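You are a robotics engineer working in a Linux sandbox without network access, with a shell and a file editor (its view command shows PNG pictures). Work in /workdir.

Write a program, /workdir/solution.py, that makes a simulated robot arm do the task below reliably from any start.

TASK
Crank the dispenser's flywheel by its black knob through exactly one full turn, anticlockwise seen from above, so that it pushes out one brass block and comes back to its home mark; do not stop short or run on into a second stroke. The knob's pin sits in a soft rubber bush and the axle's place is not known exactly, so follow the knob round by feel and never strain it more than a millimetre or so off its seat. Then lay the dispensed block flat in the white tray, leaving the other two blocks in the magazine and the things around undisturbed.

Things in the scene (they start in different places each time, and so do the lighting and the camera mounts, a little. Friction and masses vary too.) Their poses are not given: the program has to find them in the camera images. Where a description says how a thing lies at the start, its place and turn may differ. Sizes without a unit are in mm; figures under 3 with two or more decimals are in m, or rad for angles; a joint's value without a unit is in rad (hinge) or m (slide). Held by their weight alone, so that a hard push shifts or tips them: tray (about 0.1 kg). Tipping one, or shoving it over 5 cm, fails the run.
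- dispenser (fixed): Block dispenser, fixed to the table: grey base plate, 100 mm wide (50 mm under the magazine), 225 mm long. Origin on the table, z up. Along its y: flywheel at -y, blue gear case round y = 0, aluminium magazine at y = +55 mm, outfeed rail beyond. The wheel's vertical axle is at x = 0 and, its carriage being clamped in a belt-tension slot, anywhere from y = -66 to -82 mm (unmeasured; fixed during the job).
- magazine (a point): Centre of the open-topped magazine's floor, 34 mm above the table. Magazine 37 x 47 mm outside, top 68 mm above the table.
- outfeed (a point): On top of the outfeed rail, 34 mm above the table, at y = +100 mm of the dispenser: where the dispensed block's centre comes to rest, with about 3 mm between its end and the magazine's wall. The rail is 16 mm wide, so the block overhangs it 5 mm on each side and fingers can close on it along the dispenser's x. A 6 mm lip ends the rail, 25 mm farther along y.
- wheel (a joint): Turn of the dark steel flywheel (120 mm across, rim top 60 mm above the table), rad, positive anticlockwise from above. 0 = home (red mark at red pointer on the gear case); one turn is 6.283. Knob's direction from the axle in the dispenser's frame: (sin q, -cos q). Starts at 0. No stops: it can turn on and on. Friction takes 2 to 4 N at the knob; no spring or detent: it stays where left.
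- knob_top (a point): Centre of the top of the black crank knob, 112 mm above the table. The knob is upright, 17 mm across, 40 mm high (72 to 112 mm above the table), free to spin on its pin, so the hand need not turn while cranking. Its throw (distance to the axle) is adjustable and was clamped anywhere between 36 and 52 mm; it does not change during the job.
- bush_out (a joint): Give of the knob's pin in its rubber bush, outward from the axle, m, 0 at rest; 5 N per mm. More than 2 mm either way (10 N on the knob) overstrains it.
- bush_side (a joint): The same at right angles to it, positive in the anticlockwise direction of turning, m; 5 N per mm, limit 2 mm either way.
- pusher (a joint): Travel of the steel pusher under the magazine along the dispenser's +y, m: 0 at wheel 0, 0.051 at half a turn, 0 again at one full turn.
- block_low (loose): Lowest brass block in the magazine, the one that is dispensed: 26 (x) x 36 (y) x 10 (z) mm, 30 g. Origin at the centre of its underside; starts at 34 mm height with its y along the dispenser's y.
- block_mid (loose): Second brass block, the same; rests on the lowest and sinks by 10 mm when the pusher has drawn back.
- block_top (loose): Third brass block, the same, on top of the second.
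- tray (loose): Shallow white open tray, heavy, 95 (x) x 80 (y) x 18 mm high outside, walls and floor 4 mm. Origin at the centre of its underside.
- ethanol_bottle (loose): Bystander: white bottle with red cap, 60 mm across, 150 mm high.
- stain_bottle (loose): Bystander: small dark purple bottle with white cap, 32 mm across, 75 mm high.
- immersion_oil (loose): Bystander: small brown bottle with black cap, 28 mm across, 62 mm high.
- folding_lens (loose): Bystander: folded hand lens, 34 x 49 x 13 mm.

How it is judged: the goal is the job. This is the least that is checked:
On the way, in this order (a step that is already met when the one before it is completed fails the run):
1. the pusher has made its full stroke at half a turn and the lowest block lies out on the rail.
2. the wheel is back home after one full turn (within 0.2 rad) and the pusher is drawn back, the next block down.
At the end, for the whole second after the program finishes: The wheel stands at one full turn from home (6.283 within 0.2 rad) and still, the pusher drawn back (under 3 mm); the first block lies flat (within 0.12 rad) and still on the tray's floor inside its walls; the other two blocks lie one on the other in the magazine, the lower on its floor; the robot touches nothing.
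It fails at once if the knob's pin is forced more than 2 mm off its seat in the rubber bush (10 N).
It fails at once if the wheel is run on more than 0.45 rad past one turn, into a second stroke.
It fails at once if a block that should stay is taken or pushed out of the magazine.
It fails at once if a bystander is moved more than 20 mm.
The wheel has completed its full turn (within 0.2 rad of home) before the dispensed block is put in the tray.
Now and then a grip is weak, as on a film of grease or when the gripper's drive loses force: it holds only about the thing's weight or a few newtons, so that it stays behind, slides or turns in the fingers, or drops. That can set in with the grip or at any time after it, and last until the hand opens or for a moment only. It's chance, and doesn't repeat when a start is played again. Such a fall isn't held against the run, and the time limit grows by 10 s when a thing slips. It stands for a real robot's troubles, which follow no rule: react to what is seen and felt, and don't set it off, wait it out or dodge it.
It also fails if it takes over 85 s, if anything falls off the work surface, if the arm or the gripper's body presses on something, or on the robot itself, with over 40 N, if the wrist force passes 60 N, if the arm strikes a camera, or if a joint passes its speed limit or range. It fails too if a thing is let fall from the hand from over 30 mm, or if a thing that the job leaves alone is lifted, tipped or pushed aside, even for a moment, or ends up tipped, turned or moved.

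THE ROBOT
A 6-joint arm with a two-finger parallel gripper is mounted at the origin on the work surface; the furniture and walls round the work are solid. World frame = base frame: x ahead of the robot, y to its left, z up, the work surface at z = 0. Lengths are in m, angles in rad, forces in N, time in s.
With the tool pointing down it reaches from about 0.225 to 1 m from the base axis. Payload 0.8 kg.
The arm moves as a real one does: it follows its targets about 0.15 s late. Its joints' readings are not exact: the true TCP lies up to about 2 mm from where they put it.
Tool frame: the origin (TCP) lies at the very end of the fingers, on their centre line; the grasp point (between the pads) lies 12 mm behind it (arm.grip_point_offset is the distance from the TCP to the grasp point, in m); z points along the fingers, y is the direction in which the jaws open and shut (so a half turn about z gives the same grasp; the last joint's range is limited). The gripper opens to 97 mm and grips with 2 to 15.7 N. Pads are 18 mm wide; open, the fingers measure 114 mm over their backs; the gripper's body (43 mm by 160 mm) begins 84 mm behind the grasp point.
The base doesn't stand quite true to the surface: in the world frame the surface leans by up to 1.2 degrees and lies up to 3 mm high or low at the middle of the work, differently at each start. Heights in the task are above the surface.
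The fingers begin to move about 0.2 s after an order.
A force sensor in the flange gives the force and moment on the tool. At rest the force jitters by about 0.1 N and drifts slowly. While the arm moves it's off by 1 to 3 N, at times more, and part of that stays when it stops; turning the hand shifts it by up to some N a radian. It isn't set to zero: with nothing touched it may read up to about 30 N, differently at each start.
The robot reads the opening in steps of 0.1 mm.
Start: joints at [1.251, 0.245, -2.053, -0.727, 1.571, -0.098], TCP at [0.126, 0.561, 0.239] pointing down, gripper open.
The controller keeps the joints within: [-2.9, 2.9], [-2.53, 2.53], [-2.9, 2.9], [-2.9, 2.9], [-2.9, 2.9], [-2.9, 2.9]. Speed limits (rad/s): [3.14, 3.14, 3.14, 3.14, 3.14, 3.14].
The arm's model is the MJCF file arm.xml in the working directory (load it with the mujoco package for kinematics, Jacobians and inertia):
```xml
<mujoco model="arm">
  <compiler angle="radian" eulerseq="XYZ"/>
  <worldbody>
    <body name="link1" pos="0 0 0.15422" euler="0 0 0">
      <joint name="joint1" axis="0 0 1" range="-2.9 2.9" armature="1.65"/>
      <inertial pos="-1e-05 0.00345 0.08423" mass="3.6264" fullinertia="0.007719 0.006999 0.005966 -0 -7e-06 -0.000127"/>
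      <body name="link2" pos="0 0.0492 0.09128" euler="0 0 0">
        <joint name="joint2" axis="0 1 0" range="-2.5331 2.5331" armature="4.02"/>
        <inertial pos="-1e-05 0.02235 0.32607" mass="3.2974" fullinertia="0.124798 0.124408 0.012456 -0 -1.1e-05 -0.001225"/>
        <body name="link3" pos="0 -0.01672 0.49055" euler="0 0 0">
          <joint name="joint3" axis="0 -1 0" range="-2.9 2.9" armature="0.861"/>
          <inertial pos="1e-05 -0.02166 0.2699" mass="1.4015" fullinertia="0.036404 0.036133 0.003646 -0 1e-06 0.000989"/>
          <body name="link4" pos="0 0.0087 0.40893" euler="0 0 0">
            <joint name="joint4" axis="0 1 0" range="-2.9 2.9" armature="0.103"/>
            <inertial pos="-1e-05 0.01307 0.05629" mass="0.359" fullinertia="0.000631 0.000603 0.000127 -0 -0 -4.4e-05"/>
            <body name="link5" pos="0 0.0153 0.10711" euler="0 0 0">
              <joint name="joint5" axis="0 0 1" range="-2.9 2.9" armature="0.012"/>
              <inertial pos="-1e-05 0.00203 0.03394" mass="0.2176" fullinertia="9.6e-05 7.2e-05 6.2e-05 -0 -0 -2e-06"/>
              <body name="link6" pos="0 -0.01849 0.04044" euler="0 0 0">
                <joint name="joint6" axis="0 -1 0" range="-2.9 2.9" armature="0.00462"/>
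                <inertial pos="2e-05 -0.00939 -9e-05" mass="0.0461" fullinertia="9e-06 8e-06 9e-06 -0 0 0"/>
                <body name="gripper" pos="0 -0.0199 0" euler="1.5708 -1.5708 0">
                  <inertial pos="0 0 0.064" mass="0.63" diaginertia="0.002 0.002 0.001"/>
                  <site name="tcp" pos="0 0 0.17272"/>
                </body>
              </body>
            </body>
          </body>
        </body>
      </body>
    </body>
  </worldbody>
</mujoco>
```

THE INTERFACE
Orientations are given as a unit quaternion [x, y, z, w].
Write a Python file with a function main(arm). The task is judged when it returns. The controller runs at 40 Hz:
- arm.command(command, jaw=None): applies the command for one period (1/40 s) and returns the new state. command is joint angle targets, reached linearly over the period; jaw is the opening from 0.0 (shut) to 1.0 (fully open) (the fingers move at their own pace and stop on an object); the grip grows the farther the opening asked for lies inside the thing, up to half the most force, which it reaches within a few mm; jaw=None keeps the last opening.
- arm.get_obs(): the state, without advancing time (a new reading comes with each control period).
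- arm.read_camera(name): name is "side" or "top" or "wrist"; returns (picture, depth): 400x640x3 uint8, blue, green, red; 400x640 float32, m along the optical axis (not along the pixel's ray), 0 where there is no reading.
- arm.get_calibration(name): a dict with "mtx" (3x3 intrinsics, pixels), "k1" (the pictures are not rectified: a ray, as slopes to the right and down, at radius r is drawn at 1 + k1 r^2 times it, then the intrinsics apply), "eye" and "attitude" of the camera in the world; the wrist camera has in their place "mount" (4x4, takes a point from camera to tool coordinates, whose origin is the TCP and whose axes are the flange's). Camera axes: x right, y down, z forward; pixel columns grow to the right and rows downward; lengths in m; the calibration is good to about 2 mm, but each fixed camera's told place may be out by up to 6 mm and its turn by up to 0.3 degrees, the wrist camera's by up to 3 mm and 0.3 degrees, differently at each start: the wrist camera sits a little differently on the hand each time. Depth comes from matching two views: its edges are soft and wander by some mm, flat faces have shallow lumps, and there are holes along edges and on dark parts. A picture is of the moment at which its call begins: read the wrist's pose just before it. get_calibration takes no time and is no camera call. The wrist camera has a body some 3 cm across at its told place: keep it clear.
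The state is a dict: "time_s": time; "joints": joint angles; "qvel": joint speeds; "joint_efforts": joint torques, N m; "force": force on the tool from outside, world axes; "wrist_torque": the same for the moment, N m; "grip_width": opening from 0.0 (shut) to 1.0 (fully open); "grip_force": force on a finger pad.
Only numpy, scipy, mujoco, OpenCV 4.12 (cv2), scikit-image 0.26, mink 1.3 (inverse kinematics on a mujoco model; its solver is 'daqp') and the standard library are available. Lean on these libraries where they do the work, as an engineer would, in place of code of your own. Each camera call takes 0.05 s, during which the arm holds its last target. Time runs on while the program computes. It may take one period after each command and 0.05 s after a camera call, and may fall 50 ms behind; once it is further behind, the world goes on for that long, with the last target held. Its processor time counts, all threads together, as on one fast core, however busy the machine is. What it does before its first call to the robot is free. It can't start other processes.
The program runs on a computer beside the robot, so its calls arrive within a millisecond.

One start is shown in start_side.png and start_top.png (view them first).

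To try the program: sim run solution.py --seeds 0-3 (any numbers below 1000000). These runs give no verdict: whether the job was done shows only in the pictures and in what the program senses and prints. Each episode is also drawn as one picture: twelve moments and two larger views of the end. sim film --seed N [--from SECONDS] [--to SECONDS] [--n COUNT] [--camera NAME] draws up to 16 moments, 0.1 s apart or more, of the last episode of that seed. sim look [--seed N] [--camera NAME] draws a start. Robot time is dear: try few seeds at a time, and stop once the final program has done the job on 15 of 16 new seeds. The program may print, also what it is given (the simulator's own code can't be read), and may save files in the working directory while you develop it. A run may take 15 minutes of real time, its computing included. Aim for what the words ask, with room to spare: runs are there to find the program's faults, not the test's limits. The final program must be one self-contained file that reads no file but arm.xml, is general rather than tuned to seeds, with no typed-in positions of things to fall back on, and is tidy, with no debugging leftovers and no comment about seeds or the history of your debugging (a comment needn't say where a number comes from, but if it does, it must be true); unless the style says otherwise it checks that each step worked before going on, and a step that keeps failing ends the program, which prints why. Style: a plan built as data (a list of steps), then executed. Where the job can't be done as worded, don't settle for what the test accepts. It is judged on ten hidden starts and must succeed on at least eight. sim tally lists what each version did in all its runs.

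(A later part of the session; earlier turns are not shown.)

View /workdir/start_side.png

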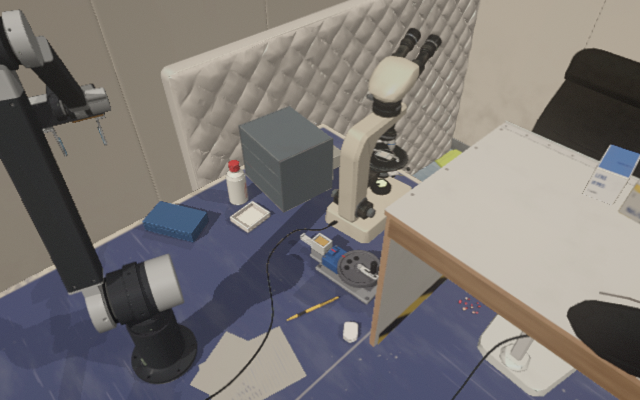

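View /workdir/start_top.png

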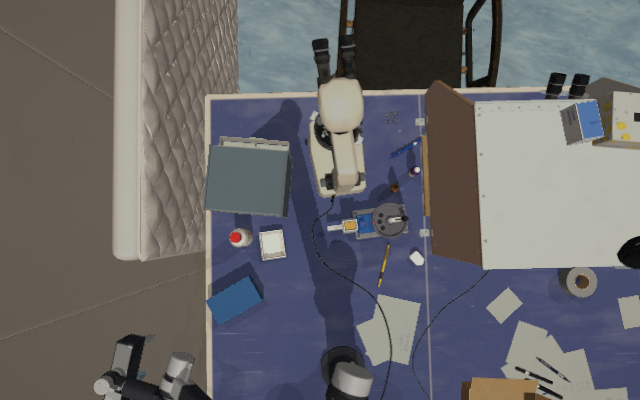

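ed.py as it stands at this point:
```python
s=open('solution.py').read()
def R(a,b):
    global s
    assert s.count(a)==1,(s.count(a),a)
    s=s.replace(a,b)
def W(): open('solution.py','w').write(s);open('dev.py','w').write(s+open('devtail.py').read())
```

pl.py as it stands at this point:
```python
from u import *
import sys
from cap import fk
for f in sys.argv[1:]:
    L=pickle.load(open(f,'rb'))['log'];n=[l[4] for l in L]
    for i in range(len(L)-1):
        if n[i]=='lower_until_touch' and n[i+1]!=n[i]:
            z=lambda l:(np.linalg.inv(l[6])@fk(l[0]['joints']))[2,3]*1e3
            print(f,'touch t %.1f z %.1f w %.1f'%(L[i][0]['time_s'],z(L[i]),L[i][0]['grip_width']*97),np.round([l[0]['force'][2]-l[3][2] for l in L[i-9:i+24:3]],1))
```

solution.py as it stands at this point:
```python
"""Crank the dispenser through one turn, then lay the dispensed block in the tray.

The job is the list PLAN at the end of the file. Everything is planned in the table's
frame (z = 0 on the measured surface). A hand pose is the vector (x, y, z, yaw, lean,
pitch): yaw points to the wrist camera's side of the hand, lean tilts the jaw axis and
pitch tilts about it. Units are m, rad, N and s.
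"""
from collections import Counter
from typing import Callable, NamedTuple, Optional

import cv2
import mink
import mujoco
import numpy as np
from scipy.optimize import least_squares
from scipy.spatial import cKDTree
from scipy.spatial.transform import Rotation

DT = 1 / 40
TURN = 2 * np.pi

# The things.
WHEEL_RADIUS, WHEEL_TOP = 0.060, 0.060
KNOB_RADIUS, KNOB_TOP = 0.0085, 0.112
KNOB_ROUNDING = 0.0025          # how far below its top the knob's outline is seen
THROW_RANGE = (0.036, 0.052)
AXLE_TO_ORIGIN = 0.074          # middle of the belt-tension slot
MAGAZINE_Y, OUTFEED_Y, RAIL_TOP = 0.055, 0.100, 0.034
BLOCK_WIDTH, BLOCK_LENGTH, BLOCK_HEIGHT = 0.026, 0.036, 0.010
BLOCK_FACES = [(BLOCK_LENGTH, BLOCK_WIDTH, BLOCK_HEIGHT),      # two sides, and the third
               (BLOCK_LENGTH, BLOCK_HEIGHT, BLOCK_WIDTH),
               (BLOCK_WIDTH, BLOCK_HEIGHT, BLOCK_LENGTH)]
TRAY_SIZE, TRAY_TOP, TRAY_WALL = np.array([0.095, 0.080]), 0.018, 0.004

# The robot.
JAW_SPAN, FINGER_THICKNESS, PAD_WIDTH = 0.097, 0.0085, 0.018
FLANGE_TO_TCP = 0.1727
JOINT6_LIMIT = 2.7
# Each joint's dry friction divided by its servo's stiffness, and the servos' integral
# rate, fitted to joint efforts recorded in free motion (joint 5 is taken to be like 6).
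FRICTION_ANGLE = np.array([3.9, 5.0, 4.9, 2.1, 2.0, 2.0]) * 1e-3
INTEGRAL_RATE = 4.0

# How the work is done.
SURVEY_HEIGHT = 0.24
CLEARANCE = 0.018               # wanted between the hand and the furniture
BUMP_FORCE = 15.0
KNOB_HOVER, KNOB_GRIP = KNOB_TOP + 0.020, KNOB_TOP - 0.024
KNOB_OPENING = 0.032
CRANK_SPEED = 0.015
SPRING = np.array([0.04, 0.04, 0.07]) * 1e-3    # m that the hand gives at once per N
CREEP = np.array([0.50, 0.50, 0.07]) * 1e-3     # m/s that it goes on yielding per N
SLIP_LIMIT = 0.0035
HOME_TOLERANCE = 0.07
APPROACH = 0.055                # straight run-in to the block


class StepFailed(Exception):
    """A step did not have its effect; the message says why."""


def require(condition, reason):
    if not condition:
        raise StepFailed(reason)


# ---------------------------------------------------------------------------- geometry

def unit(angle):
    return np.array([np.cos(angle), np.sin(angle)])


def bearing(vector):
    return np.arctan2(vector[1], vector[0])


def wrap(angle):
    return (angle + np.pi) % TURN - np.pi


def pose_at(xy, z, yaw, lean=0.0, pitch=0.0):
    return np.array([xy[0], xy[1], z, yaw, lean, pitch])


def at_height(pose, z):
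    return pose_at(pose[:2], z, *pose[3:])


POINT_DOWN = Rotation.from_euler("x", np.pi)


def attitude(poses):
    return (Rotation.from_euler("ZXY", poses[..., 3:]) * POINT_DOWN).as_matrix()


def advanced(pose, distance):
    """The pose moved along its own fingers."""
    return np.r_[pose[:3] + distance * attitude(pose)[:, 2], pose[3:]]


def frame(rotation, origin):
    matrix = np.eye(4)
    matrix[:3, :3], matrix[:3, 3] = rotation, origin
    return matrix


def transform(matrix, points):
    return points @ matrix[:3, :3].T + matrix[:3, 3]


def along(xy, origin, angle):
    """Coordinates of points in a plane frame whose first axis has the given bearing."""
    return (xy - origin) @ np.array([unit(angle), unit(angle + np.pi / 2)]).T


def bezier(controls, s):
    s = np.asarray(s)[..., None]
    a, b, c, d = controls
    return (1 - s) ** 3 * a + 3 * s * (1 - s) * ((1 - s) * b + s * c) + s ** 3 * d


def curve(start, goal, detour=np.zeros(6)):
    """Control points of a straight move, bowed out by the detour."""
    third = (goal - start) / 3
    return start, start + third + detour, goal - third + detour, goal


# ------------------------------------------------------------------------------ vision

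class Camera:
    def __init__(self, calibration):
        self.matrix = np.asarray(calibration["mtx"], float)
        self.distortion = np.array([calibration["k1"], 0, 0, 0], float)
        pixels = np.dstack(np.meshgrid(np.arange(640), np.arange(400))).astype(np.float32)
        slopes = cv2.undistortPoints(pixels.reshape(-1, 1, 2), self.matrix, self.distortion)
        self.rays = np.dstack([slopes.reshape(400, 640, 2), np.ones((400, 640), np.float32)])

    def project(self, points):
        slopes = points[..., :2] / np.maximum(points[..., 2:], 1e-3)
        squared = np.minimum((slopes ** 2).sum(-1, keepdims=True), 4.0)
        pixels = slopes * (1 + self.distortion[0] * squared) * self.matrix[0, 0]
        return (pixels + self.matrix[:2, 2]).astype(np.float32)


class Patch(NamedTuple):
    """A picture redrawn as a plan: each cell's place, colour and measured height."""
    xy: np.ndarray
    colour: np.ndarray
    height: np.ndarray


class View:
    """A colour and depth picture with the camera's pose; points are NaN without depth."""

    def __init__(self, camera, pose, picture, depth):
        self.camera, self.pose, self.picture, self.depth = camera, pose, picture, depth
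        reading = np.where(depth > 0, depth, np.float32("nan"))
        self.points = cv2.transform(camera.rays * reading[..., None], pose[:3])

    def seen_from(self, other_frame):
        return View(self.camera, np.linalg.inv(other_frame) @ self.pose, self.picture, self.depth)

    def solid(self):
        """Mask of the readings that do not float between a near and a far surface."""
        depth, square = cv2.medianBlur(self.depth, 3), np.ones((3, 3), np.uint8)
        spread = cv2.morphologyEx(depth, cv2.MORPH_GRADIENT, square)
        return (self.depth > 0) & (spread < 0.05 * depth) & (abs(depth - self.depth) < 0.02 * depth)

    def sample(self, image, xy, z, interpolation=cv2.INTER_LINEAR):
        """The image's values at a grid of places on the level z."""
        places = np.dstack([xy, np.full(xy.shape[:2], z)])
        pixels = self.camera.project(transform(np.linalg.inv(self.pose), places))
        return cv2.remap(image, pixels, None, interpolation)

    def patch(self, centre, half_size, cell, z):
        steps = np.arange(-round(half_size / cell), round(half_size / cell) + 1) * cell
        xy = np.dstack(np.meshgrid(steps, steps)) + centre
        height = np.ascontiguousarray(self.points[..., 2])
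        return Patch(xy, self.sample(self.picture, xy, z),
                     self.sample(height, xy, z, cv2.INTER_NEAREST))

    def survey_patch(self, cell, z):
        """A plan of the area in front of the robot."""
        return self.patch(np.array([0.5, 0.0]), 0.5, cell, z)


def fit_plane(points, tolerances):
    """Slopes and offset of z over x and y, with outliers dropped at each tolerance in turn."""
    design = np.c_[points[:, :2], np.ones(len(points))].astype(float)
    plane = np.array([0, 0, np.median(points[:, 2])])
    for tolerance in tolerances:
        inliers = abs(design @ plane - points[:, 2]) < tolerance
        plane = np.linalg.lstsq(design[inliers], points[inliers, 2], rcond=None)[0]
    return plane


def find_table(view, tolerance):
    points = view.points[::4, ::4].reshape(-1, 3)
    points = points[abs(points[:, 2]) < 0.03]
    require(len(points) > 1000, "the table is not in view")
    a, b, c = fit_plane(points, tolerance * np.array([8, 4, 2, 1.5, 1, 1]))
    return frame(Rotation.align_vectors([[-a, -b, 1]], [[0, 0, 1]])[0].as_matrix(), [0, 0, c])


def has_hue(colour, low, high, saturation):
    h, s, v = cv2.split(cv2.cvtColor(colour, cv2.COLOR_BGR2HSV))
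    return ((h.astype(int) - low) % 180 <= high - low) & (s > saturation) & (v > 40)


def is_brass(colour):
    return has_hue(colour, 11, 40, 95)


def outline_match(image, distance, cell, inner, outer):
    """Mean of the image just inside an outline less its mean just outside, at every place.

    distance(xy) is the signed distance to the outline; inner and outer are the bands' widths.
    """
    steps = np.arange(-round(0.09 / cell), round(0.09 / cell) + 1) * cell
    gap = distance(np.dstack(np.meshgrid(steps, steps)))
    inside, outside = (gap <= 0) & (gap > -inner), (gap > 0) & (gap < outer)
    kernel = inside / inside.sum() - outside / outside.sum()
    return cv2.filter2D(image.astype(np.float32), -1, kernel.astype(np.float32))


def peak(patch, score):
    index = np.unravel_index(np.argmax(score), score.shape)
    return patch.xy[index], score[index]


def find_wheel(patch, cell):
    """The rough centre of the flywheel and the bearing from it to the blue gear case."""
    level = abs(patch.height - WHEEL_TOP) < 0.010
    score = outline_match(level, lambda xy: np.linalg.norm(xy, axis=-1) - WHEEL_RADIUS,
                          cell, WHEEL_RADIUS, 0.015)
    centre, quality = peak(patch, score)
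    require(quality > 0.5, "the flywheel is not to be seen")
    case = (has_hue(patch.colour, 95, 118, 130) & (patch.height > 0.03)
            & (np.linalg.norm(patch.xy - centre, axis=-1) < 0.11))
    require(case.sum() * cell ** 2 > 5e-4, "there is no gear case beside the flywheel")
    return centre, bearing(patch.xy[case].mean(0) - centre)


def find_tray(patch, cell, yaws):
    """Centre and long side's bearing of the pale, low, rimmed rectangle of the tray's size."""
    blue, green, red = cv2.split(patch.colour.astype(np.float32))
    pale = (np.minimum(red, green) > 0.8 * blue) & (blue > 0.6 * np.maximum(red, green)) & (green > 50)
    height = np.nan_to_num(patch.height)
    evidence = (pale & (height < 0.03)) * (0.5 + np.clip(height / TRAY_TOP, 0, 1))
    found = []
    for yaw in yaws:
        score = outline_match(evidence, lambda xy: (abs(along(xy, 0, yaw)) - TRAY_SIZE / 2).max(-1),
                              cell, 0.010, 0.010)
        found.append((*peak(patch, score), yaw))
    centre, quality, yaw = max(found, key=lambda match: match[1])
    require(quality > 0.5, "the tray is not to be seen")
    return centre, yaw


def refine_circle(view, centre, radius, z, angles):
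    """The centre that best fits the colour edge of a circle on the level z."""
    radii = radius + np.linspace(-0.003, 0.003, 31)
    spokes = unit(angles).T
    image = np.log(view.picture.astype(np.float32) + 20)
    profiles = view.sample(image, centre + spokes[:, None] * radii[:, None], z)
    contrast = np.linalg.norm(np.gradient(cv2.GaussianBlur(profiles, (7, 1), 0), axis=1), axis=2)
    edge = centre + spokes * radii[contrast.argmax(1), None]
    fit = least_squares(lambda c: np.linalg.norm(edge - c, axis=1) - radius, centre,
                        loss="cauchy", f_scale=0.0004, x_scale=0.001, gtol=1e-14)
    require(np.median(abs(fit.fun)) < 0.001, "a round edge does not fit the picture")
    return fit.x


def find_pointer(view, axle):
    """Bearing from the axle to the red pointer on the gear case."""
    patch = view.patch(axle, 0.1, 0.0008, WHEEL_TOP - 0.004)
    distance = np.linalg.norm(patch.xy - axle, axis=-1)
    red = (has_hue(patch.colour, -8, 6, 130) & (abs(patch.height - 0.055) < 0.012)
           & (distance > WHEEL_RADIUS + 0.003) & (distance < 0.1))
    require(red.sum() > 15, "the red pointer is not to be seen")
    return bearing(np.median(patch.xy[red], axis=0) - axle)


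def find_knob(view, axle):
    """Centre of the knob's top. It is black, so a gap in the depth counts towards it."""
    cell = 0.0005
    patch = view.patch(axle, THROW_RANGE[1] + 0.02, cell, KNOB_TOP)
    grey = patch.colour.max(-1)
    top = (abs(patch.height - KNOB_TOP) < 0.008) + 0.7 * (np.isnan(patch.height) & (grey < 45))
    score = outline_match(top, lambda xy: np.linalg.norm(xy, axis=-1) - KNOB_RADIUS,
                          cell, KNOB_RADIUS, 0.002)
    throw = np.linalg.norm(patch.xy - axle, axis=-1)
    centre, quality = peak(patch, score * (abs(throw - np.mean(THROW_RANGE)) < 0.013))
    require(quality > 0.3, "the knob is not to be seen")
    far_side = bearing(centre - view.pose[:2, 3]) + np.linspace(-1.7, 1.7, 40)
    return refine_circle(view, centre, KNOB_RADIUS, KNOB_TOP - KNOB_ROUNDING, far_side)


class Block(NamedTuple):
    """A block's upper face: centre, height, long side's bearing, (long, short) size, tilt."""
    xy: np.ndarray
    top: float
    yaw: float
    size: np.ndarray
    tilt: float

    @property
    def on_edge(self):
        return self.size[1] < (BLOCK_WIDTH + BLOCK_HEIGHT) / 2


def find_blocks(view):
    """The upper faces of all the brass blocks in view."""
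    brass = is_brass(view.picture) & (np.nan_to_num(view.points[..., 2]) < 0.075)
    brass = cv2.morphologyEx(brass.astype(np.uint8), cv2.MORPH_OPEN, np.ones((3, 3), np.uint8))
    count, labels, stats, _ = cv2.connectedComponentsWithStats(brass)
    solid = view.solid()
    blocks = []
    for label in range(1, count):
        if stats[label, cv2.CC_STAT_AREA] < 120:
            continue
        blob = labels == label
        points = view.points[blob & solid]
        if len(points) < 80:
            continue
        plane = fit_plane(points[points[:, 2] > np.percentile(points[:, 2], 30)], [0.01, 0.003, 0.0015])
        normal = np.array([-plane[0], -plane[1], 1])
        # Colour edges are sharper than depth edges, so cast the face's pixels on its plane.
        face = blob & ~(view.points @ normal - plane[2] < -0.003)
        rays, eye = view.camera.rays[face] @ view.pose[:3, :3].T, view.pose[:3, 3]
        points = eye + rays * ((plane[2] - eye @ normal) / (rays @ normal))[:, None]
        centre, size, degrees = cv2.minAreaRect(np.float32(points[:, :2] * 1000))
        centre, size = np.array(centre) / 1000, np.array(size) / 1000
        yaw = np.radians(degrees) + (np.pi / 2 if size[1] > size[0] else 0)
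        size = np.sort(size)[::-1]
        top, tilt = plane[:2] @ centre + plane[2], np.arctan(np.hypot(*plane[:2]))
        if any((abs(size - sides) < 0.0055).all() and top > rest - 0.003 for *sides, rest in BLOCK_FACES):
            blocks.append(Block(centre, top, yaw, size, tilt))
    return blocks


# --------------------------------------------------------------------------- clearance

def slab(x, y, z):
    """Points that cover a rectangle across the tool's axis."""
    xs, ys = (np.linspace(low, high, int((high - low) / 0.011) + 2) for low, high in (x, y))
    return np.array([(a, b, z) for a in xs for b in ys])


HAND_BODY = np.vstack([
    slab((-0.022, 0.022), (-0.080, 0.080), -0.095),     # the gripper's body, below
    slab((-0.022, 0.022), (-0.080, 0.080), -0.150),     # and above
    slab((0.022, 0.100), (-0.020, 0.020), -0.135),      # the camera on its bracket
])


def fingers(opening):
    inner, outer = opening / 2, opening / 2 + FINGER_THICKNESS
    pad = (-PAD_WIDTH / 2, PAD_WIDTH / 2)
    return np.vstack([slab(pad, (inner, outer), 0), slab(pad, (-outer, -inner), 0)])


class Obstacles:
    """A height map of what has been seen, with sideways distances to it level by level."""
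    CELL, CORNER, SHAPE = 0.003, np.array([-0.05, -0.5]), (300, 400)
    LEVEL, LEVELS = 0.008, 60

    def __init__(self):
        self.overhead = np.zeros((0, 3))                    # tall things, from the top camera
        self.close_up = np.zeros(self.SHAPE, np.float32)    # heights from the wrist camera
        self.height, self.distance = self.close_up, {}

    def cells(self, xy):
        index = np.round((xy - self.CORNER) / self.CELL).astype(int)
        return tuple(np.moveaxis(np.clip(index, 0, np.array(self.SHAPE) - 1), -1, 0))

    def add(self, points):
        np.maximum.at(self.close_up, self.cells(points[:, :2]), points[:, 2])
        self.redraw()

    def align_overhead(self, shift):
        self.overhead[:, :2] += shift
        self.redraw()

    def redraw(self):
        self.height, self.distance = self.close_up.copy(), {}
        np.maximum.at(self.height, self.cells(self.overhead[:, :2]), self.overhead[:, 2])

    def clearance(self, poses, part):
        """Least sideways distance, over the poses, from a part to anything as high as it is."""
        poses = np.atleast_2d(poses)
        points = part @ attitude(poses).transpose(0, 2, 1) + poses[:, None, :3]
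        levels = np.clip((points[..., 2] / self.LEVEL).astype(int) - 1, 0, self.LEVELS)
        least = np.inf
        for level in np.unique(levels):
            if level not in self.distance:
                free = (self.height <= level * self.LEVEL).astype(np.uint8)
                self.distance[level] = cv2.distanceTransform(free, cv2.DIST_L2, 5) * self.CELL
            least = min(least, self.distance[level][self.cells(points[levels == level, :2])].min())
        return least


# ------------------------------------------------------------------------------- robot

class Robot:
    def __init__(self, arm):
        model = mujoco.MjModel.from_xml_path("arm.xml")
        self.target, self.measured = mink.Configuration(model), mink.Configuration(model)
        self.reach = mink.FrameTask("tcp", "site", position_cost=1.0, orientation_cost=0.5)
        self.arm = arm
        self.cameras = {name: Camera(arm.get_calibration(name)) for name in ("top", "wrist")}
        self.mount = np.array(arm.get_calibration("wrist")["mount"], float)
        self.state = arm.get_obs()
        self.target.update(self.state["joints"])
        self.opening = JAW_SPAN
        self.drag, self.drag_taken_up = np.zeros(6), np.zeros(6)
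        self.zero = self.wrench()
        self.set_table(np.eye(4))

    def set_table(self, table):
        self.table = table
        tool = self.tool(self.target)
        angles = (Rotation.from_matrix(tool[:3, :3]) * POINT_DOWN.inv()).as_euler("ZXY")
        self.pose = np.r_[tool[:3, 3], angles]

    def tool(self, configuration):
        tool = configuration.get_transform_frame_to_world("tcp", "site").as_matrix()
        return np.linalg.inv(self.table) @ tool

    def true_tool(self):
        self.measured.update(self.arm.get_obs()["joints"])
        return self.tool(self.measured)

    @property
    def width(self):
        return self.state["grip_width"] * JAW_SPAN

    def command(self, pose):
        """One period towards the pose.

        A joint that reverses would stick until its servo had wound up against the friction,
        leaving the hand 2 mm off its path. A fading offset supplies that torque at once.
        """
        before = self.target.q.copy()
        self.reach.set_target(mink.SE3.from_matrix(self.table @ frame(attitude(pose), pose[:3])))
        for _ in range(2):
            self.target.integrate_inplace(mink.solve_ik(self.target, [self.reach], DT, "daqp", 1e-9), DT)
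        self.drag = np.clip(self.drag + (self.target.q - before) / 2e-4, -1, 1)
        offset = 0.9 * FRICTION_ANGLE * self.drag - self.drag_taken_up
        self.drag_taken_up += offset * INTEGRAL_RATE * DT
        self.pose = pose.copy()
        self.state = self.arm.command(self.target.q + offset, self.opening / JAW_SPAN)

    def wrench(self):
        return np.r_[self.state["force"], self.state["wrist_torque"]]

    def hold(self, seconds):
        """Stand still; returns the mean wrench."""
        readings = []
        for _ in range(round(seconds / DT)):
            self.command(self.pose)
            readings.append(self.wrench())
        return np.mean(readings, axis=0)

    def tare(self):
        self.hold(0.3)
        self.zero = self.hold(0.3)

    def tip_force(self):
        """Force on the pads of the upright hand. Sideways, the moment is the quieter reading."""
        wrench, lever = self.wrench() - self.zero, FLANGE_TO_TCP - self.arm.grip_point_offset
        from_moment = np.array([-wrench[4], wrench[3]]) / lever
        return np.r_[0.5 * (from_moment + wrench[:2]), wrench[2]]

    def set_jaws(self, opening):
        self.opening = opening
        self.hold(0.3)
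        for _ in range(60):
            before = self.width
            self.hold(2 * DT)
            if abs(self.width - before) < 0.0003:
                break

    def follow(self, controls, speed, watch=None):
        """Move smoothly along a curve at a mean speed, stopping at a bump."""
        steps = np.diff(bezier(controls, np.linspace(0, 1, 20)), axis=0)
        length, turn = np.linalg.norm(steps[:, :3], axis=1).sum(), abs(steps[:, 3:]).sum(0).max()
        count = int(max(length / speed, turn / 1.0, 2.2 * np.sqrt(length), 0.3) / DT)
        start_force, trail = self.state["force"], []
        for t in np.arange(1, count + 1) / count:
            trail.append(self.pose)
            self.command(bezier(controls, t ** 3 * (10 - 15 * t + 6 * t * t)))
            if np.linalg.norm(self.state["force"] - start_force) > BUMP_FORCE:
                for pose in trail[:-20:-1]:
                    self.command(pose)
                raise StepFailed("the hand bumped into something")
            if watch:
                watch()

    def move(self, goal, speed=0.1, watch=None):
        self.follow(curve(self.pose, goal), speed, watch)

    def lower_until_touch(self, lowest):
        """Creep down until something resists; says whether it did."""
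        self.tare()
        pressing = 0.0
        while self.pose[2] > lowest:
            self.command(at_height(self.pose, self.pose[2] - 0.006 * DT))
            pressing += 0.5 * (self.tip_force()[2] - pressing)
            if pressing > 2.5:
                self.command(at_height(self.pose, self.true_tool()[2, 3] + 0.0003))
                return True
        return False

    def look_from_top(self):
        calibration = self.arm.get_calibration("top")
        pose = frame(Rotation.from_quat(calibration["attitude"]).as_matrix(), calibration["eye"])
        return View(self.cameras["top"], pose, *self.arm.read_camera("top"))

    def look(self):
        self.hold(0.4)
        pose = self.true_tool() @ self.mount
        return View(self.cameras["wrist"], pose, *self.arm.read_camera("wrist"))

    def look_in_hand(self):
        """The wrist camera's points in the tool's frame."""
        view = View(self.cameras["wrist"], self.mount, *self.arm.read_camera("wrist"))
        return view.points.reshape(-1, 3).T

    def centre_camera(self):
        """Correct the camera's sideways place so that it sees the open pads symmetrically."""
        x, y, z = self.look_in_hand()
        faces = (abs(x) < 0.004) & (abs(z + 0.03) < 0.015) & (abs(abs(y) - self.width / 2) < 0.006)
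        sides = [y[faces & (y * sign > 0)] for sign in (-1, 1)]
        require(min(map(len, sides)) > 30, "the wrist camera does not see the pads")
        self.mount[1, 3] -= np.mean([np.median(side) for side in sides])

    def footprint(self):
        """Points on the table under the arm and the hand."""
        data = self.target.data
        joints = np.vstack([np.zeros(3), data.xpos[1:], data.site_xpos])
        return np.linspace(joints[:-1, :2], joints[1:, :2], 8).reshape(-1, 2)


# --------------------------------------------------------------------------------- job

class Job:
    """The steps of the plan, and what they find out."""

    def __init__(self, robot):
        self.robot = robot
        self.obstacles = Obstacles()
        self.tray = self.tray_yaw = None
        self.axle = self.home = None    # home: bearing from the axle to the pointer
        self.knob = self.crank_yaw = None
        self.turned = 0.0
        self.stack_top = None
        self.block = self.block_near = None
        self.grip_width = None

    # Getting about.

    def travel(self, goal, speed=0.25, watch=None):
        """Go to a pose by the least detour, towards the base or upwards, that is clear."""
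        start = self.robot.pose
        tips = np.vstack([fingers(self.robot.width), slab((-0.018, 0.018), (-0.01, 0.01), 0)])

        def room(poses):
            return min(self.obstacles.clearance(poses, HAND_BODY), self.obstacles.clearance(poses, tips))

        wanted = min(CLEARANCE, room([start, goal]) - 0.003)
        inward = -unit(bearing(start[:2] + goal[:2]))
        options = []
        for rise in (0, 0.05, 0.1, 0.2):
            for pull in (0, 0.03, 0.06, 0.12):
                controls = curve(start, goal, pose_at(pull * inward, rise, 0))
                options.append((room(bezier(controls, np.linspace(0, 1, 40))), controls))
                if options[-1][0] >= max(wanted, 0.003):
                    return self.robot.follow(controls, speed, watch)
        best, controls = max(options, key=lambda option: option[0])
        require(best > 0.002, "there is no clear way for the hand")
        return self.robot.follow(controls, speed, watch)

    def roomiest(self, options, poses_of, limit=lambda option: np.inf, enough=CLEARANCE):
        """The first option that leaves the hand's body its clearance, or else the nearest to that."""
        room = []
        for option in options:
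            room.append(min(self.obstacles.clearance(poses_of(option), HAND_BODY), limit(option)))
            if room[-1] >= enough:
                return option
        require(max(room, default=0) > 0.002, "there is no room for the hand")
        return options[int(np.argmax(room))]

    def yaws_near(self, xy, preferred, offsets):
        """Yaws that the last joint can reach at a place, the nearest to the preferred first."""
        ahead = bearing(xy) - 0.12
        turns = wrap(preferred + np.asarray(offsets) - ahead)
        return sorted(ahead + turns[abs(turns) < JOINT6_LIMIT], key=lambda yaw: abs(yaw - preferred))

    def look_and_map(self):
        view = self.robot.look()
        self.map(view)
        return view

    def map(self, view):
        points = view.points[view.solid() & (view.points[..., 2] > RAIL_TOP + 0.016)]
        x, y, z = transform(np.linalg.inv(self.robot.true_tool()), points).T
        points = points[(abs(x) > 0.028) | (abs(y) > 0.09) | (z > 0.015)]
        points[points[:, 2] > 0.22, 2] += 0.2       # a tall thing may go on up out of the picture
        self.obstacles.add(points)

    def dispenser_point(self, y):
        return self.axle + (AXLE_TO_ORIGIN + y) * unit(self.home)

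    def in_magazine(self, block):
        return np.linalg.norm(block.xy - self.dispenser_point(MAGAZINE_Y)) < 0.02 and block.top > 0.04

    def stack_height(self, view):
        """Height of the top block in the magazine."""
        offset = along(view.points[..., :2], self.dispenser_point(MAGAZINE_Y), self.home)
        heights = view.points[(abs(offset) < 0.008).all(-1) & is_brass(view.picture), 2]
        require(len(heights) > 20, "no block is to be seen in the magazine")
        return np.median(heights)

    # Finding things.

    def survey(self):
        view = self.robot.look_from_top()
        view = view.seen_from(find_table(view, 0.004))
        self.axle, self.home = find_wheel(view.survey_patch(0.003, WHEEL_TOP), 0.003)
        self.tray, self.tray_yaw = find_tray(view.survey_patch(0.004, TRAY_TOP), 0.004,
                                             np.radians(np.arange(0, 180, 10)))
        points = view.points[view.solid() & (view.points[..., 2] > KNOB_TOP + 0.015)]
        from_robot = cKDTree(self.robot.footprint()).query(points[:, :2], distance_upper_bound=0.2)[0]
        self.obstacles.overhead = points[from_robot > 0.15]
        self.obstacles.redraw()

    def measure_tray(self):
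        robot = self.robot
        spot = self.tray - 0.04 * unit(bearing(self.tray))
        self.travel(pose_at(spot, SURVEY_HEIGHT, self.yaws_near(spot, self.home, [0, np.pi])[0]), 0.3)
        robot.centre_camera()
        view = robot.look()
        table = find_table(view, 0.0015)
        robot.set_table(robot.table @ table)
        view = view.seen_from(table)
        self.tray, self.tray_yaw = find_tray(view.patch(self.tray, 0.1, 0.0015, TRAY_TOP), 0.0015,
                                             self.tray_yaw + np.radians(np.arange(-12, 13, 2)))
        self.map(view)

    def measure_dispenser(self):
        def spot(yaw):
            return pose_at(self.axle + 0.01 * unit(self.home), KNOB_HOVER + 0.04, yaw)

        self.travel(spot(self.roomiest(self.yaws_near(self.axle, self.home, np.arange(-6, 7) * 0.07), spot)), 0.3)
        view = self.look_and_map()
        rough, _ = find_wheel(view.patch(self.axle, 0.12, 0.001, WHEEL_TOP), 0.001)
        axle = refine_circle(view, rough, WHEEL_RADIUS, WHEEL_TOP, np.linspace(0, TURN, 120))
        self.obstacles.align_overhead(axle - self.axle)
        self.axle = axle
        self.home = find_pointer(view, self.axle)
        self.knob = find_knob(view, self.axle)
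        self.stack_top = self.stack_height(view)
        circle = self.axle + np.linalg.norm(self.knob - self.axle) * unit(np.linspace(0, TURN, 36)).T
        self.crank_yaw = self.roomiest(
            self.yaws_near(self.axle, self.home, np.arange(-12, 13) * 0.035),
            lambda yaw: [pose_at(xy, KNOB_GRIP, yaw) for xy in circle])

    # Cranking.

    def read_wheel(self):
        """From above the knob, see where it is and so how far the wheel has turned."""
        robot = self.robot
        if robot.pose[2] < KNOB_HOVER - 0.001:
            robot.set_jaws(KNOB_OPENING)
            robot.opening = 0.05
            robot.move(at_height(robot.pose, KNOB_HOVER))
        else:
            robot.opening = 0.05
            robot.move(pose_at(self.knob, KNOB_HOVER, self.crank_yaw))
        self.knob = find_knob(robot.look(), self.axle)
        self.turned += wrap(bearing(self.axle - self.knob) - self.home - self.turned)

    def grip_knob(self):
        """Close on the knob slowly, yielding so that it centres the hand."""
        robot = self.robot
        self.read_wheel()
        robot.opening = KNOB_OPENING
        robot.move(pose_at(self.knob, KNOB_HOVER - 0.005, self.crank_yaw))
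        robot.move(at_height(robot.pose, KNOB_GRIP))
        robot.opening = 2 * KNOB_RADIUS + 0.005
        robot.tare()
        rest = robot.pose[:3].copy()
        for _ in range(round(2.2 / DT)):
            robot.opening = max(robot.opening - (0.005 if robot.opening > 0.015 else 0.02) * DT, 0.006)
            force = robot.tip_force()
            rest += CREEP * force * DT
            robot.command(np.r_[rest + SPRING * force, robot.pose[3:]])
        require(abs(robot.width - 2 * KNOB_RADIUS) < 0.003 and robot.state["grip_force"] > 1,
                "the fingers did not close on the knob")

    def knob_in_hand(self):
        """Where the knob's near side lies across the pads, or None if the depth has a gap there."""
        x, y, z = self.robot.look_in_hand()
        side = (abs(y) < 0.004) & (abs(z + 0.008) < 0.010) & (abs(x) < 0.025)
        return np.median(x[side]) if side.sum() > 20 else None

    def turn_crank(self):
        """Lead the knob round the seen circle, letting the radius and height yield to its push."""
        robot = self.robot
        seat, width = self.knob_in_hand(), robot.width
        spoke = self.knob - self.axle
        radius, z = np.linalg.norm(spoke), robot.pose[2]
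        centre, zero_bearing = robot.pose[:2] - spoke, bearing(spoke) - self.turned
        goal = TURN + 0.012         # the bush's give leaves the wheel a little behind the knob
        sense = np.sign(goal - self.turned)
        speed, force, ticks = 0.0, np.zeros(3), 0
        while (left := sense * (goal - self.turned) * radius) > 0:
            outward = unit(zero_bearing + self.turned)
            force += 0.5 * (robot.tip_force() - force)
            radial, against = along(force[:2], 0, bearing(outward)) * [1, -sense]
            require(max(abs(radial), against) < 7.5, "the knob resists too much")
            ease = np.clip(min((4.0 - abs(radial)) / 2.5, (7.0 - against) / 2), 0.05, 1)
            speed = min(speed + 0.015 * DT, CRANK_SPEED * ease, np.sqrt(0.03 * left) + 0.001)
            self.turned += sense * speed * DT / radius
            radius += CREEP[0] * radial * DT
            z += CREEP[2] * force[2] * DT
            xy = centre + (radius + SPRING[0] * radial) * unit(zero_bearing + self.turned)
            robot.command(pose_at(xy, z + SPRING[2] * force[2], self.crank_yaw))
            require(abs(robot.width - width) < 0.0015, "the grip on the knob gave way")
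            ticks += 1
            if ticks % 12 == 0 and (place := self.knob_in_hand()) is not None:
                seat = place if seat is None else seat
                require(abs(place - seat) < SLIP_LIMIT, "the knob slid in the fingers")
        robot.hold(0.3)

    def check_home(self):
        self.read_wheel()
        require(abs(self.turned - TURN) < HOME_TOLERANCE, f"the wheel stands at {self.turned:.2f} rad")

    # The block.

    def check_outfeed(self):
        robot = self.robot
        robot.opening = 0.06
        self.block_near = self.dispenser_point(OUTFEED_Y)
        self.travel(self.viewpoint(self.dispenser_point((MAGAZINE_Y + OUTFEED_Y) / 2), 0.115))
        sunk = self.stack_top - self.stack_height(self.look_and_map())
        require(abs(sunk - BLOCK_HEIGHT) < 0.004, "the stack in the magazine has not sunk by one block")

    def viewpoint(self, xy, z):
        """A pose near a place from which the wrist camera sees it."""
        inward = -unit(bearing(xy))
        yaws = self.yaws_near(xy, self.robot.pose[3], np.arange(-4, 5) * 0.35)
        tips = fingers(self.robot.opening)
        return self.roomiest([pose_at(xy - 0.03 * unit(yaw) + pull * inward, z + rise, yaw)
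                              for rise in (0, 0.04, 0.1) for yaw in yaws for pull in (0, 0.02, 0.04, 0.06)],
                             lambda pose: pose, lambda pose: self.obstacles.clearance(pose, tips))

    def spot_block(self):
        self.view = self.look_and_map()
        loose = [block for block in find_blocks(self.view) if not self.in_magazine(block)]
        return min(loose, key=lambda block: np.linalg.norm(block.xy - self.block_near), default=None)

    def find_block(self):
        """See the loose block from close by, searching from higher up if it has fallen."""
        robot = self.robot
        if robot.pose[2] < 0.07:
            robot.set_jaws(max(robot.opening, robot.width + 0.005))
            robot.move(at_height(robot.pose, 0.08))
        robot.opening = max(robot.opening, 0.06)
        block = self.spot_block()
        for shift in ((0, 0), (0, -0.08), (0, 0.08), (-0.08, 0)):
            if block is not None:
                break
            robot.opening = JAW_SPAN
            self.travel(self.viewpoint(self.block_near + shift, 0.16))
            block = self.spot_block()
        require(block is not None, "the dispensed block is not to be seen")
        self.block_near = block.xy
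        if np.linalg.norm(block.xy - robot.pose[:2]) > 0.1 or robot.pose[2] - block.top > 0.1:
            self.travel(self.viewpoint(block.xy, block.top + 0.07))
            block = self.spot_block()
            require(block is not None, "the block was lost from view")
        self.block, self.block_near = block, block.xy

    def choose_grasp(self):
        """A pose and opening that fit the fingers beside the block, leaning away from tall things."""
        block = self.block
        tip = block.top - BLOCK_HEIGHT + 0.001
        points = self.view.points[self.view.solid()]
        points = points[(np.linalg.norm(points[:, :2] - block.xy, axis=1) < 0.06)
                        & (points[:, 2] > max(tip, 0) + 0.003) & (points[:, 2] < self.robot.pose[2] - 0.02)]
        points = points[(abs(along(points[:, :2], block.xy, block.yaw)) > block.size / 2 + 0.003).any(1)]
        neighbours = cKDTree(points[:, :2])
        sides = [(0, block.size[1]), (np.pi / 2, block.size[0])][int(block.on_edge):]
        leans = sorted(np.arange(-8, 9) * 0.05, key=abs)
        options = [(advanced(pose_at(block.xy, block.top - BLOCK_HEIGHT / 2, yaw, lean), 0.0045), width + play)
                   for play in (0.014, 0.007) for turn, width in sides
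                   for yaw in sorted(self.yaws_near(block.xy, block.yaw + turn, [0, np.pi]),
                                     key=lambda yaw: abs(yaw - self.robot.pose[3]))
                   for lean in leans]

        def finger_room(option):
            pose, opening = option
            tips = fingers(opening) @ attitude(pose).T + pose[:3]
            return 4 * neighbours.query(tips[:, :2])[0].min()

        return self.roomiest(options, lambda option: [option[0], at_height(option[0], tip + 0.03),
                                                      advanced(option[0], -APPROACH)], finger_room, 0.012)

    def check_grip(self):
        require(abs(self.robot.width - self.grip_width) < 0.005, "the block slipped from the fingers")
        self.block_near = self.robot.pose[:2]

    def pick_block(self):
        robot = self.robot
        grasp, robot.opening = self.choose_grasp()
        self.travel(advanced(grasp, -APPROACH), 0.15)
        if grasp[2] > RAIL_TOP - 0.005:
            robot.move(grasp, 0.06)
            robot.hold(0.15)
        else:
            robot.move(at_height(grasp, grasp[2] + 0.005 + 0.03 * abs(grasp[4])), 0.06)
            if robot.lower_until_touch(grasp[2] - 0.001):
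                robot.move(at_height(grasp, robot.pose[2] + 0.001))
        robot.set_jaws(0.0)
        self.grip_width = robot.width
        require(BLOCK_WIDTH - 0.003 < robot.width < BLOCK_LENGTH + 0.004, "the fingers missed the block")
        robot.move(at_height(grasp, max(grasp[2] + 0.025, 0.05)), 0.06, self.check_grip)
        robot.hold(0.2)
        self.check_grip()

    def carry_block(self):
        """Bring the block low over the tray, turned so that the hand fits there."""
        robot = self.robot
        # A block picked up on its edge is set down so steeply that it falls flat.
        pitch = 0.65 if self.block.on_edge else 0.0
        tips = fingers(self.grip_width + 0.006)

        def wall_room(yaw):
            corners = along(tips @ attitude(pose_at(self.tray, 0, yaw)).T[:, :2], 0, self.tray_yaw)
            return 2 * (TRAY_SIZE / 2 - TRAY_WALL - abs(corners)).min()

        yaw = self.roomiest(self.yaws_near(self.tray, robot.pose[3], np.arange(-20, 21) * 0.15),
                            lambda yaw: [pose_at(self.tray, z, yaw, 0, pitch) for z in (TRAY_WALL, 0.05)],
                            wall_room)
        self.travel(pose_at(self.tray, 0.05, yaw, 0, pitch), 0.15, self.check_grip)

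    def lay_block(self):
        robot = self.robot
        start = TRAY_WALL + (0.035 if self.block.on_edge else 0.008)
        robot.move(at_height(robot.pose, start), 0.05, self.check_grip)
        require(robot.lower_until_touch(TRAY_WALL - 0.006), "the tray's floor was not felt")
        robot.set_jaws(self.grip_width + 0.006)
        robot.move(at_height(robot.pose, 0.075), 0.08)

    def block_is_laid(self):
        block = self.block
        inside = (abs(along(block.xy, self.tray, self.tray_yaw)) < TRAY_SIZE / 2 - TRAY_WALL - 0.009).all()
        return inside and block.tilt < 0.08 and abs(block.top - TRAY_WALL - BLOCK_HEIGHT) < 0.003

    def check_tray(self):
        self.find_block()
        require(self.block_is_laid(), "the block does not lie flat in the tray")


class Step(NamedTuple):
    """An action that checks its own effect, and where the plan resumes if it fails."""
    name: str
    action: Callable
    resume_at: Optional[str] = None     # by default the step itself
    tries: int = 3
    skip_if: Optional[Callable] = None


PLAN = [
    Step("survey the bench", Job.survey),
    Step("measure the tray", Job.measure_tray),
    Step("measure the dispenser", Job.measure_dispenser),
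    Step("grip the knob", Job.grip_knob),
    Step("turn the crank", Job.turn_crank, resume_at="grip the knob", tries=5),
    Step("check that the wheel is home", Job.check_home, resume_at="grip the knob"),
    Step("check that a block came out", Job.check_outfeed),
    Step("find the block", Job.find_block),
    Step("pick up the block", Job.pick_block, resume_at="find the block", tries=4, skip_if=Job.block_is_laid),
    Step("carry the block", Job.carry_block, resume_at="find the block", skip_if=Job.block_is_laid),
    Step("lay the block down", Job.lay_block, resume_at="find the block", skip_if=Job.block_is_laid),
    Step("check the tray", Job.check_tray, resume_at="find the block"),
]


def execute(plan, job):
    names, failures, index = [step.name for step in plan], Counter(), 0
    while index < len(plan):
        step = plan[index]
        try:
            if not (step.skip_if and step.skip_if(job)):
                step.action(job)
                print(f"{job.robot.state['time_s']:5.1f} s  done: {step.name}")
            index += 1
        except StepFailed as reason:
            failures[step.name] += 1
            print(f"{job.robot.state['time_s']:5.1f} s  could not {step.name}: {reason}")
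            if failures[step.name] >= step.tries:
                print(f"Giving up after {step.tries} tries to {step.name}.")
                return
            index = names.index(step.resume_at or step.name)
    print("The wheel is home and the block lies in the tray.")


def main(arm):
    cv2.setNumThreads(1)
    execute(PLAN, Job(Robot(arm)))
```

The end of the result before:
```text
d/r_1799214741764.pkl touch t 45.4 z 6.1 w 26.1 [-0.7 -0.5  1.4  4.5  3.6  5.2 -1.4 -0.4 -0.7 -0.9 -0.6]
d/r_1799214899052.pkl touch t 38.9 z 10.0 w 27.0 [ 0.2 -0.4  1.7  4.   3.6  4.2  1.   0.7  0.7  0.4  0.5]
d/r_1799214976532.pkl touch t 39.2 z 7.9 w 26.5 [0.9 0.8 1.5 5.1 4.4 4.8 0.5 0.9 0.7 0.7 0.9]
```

```bash
cd /workdir; python - <<'E'
from ed import *
R("KNOB_ROUNDING = 0.0025 ","KNOB_ROUNDING = 0.002  ")
R("CRANK_SPEED = 0.015\n","CRANK_SPEED = 0.018             # between the pauses for looking at the knob\n")
R("SLIP_LIMIT = 0.0035","SLIP_LIMIT = 0.0025")
R("ticks % 12","ticks % 6")
R("turn / 1.0,","turn / 0.8,")
R('''        goal = TURN + 0.012         # the bush's give leaves the wheel a little behind the knob
        sense = np.sign(goal - self.turned)
''','''        sense = np.sign(TURN - self.turned)
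        goal = TURN + sense * 0.015     # the bush's give leaves the wheel a little behind the knob
''')
R("APPROACH = 0.055 ","CARRY_HEIGHT = 0.055\nAPPROACH = 0.055 ")
R("        self.grip_width = None\n","        self.held = False\n")
R('''        if robot.pose[2] < 0.07:
            robot.set_jaws(max(robot.opening, robot.width + 0.005))
            robot.move(at_height(robot.pose, 0.08))
''','''        if robot.pose[2] < 0.085:
            robot.move(at_height(robot.pose, 0.09))
''')
R('''        for shift in ((0, 0), (0, -0.08), (0, 0.08), (-0.08, 0)):
''','''        for place in (self.block_near, self.dispenser_point(OUTFEED_Y), self.tray, self.block_near - [0.1, 0]):
''')
R("self.viewpoint(self.block_near + shift, 0.16)","self.viewpoint(place, 0.16)")
R('''        require(abs(self.robot.width - self.grip_width) < 0.005, "the block slipped from the fingers")
''','''        self.held = self.robot.width > BLOCK_HEIGHT - 0.003
        require(self.held, "the block slipped from the fingers")
''')
R('''        robot.set_jaws(0.0)
        self.grip_width = robot.width
        require(BLOCK_WIDTH - 0.003 < robot.width < BLOCK_LENGTH + 0.004, "the fingers missed the block")
        robot.move(at_height(grasp, max(grasp[2] + 0.025, 0.05)), 0.06, self.check_grip)
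''','''        robot.set_jaws(0.0)
        if not BLOCK_WIDTH - 0.003 < robot.width < BLOCK_LENGTH + 0.004:
            robot.set_jaws(opening)
            raise StepFailed("the fingers missed the block")
        robot.move(at_height(grasp, max(grasp[2] + 0.025, CARRY_HEIGHT + self.overhang())), 0.05, self.check_grip)
''')
R("        grasp, robot.opening = self.choose_grasp()\n","        grasp, opening = self.choose_grasp()\n        robot.opening = opening\n")
R('''    def check_grip(self):''','''    def overhang(self):
        """How much farther than a flat block the block in hand reaches beyond the fingertips."""
        return BLOCK_WIDTH if self.block.on_edge else 0.0

    def check_grip(self):''')
R("pitch = 0.65 if","pitch = -0.65 if")
R("fingers(self.grip_width + 0.006)","fingers(robot.width + 0.006)")
R("for z in (TRAY_WALL, 0.05)]","for z in (TRAY_WALL, CARRY_HEIGHT)]")
R("pose_at(self.tray, 0.05, yaw, 0, pitch), 0.15","pose_at(self.tray, CARRY_HEIGHT + self.overhang(), yaw, 0, pitch), 0.12")
R('''        start = TRAY_WALL + (0.035 if self.block.on_edge else 0.008)
        robot.move(at_height(robot.pose, start), 0.05, self.check_grip)
''','''        robot.move(at_height(robot.pose, TRAY_WALL + 0.016 + self.overhang()), 0.05, self.check_grip)
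''')
R('''        robot.set_jaws(self.grip_width + 0.006)
        robot.move(at_height(robot.pose, 0.075), 0.08)
''','''        robot.set_jaws(robot.width + 0.006)
        self.held = False
        robot.move(at_height(robot.pose, 0.09), 0.08)
''')
R('''    def check_tray(self):''','''    def block_is_held(self):
        return self.held

    def block_is_held_or_laid(self):
        return self.held or self.block_is_laid()

    def check_tray(self):''')
R('''Job.find_block),''','''Job.find_block, skip_if=Job.block_is_held),''')
R('''tries=4, skip_if=Job.block_is_laid''','''tries=4,
         skip_if=Job.block_is_held_or_laid''')
W()
E
cat >> devtail.py <<'E'
E
cat > rr.sh <<'E'
# usage: rr.sh prog seeds
touch .stamp; sim run $1 --seeds $2 > last.txt; grep -v -e "done:" -e printed -e "drawn" last.txt | sed -e 's/peaks (.*limit)://' -e 's/np.float64//g' -e 's/array//g'
F=$(find d -newer .stamp -name 'r_*'|sort); [ -n "$F" ] && python an.py $F && python pl.py $F
E
bash rr.sh dev.py 4-9
```

```text
seed 4: ran (39.73 s, 0.38 s of it while the program computed)
   {'wrist_N': 4.08, 'joint_speed': 0.42}
     38.4 s  could not carry the block: there is no clear way for the hand
     38.4 s  could not carry the block: there is no clear way for the hand
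     38.4 s  could not carry the block: there is no clear way for the hand
    Giving up after 3 tries to carry the block.
    axle [ 0.4838 -0.186 ] home 1.404798753149547 knob [ 0.4761 -0.2322] turned 6.2832932978186 yaw 1.4047987531495472 tray [0.432  0.2705] Block(xy=([ 0.5117, -0.0219]), top=(0.044661352055975545), yaw=(1.4061932640359331), size=([0.0353, 0.0246]), tilt=(0.004986418833980954)) ['measure_dispenser 90', 'measure_dispenser 45', 'viewpoint 25', 'choose_grasp 12', '[ 0.513 -0.022  0.035  1.406 -0.2    0.     0.039]', 'carry_block 13', 'carry_block 13', 'carry_block 13']
    d/r_1799215194124.pkl
seed 5: ran (46.08 s, 0.31 s of it while the program computed)
   {'wrist_N': 7.12, 'joint_speed': 0.46}
    The wheel is home and the block lies in the tray.
    axle [ 0.4838 -0.1971] home 1.4868816998557053 knob [ 0.4798 -0.242 ] turned 6.279084076379409 yaw 1.4868816998557053 tray [0.38  0.195] Block(xy=([0.3767, 0.1956]), top=(0.015365487125525172), yaw=(1.50212898177413), size=([0.0354, 0.025 ]), tilt=(0.005427311793066167)) ['measure_dispenser 96', 'measure_dispenser 42', 'viewpoint 32', 'choose_grasp 15', '[ 0.499 -0.024  0.036  1.489 -0.1    0.     0.039]', 'carry_block 51']
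    d/r_1799215196155.pkl
seed 6: ran (48.02 s, 0.37 s of it while the program computed)
   {'wrist_N': 4.79, 'joint_speed': 0.41}
    The wheel is home and the block lies in the tray.
    axle [ 0.4885 -0.2159] home 1.5267719273561293 knob [ 0.4865 -0.2614] turned 6.281669185197478 yaw 1.5267719273561293 tray [0.404 0.315] Block(xy=([0.4036, 0.3162]), top=(0.015421922043245797), yaw=(1.563293269897762), size=([0.036, 0.025]), tilt=(0.006118351011172213)) ['measure_dispenser 78', 'measure_dispenser 22', 'viewpoint 46', 'choose_grasp 13', '[ 0.498 -0.038  0.036  1.546 -0.05   0.     0.039]', 'carry_block 27']
    d/r_1799215200865.pkl
seed 7: ran (43.75 s, 0.35 s of it while the program computed)
   {'wrist_N': 5.88, 'joint_speed': 0.41}
    The wheel is home and the block lies in the tray.
    axle [ 0.4845 -0.2016] home 1.4701276746370677 knob [ 0.4802 -0.2404] turned 6.2725006356115465 yaw 1.4701276746370675 tray [0.4185 0.2545] Block(xy=([0.4185, 0.2555]), top=(0.01499718664867904), yaw=(1.489893620777979), size=([0.0362, 0.0253]), tilt=(0.005960910258396934)) ['measure_dispenser 90', 'measure_dispenser 42', 'viewpoint 34', 'choose_grasp 13', '[ 0.503 -0.034  0.035  1.472 -0.1    0.     0.039]', 'carry_block 19']
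    d/r_1799215196698.pkl
seed 8: ran (50.0 s, 0.28 s of it while the program computed)
   {'wrist_N': 4.06, 'joint_speed': 0.46}
    The wheel is home and the block lies in the tray.
    axle [ 0.5251 -0.1662] home 1.686222987161822 knob [ 0.5312 -0.2162] turned 6.289068799080383 yaw 1.7562229871618222 tray [0.416  0.3255] Block(xy=([0.4154, 0.3254]), top=(0.014822842549557914), yaw=(1.6992896465901246), size=([0.0352, 0.025 ]), tilt=(0.001708773948118834)) ['measure_dispenser 68', 'measure_dispenser 19', 'viewpoint 38', 'choose_grasp 12', '[ 0.505  0.004  0.035  1.696 -0.15   0.     0.04 ]', 'carry_block 28']
    d/r_1799215364659.pkl
seed 9: ran (45.0 s, 0.28 s of it while the program computed)
   {'wrist_N': 7.04, 'joint_speed': 0.49}
    The wheel is home and the block lies in the tray.
    axle [ 0.5203 -0.1882] home 1.686778311275222 knob [ 0.5247 -0.2285] turned 6.275888029673533 yaw 1.686778311275222 tray [0.3975 0.268 ] Block(xy=([0.394 , 0.2675]), top=(0.015025936716299673), yaw=(1.7087366279906921), size=([0.0344, 0.0248]), tilt=(0.0036067014395443865)) ['measure_dispenser 79', 'measure_dispenser 45', 'viewpoint 31', 'choose_grasp 15', '[ 0.502 -0.018  0.037  1.704 -0.1    0.     0.039]', 'carry_block 28']
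    d/r_1799215342755.pkl
6 run
d/r_1799215194124.pkl r seen 46.8 felt 47.2 centre err [-0.1356  0.2753] max rad/tan [2.2954 3.435 ] Fz 4.249093576679552 inhand 0 117 5.902677308768034 7.147690746933222 grip 7.848074734210968 16.91271748135874
d/r_1799215196155.pkl r seen 45.1 felt 44.8 centre err [-0.0576 -0.1694] max rad/tan [1.8621 3.804 ] Fz 3.459423786086636 inhand 0 111 6.8434770219028 8.176317438483238 grip 7.8524476289749146 16.91271748135874
d/r_1799215196698.pkl r seen 39.0 felt 39.4 centre err [-0.0884  0.4186] max rad/tan [2.0002 4.2571] Fz 5.246875418325624 inhand 0 99 5.557681899517775 7.086961064487696 grip 7.850005030632019 16.91271748135874
d/r_1799215200865.pkl r seen 45.6 felt 46.0 centre err [0.1734 0.4698] max rad/tan [2.396  3.5424] Fz 3.9751890654985758 inhand 0 115 6.169332191348076 7.572613190859556 grip 7.845115810632706 16.91271748135874
d/r_1799215342755.pkl r seen 40.5 felt 40.4 centre err [-0.1082 -0.0387] max rad/tan [1.7289 3.8727] Fz 4.655195347434066 inhand 0 101 7.123447954654694 8.636374026536942 grip 7.849940657615662 16.91271748135874
d/r_1799215364659.pkl r seen 50.5 felt 50.5 centre err [-0.1966  0.1121] max rad/tan [1.4595 3.043 ] Fz 3.788459792126188 inhand 0 125 6.012831348925829 7.31199374422431 grip 7.850331366062164 16.91271748135874
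d/r_1799215196155.pkl touch t 42.9 z 6.7 w 26.3 [0.1 2.2 1.8 6.4 6.7 6.6 3.  5.2 5.6 5.3 5.2]
d/r_1799215196698.pkl touch t 40.5 z 8.2 w 25.9 [ 0.5  0.5  0.1  4.9  4.4  5.6 -0.5  0.6  0.4  0.1  0. ]
d/r_1799215200865.pkl touch t 44.8 z 6.6 w 26.1 [-0.1  0.3  2.8  3.2  2.   3.   0.6  1.   0.9  0.8  0.3]
d/r_1799215342755.pkl touch t 41.8 z 4.0 w 26.1 [2.3 2.1 1.8 7.1 6.2 6.  4.3 6.6 6.5 6.5 6.7]
d/r_1799215364659.pkl touch t 46.8 z 4.7 w 26.1 [ 0.4  0.2 -0.1  3.8  3.4  3.5  0.3  0.8  0.6  0.2  0.5]
```

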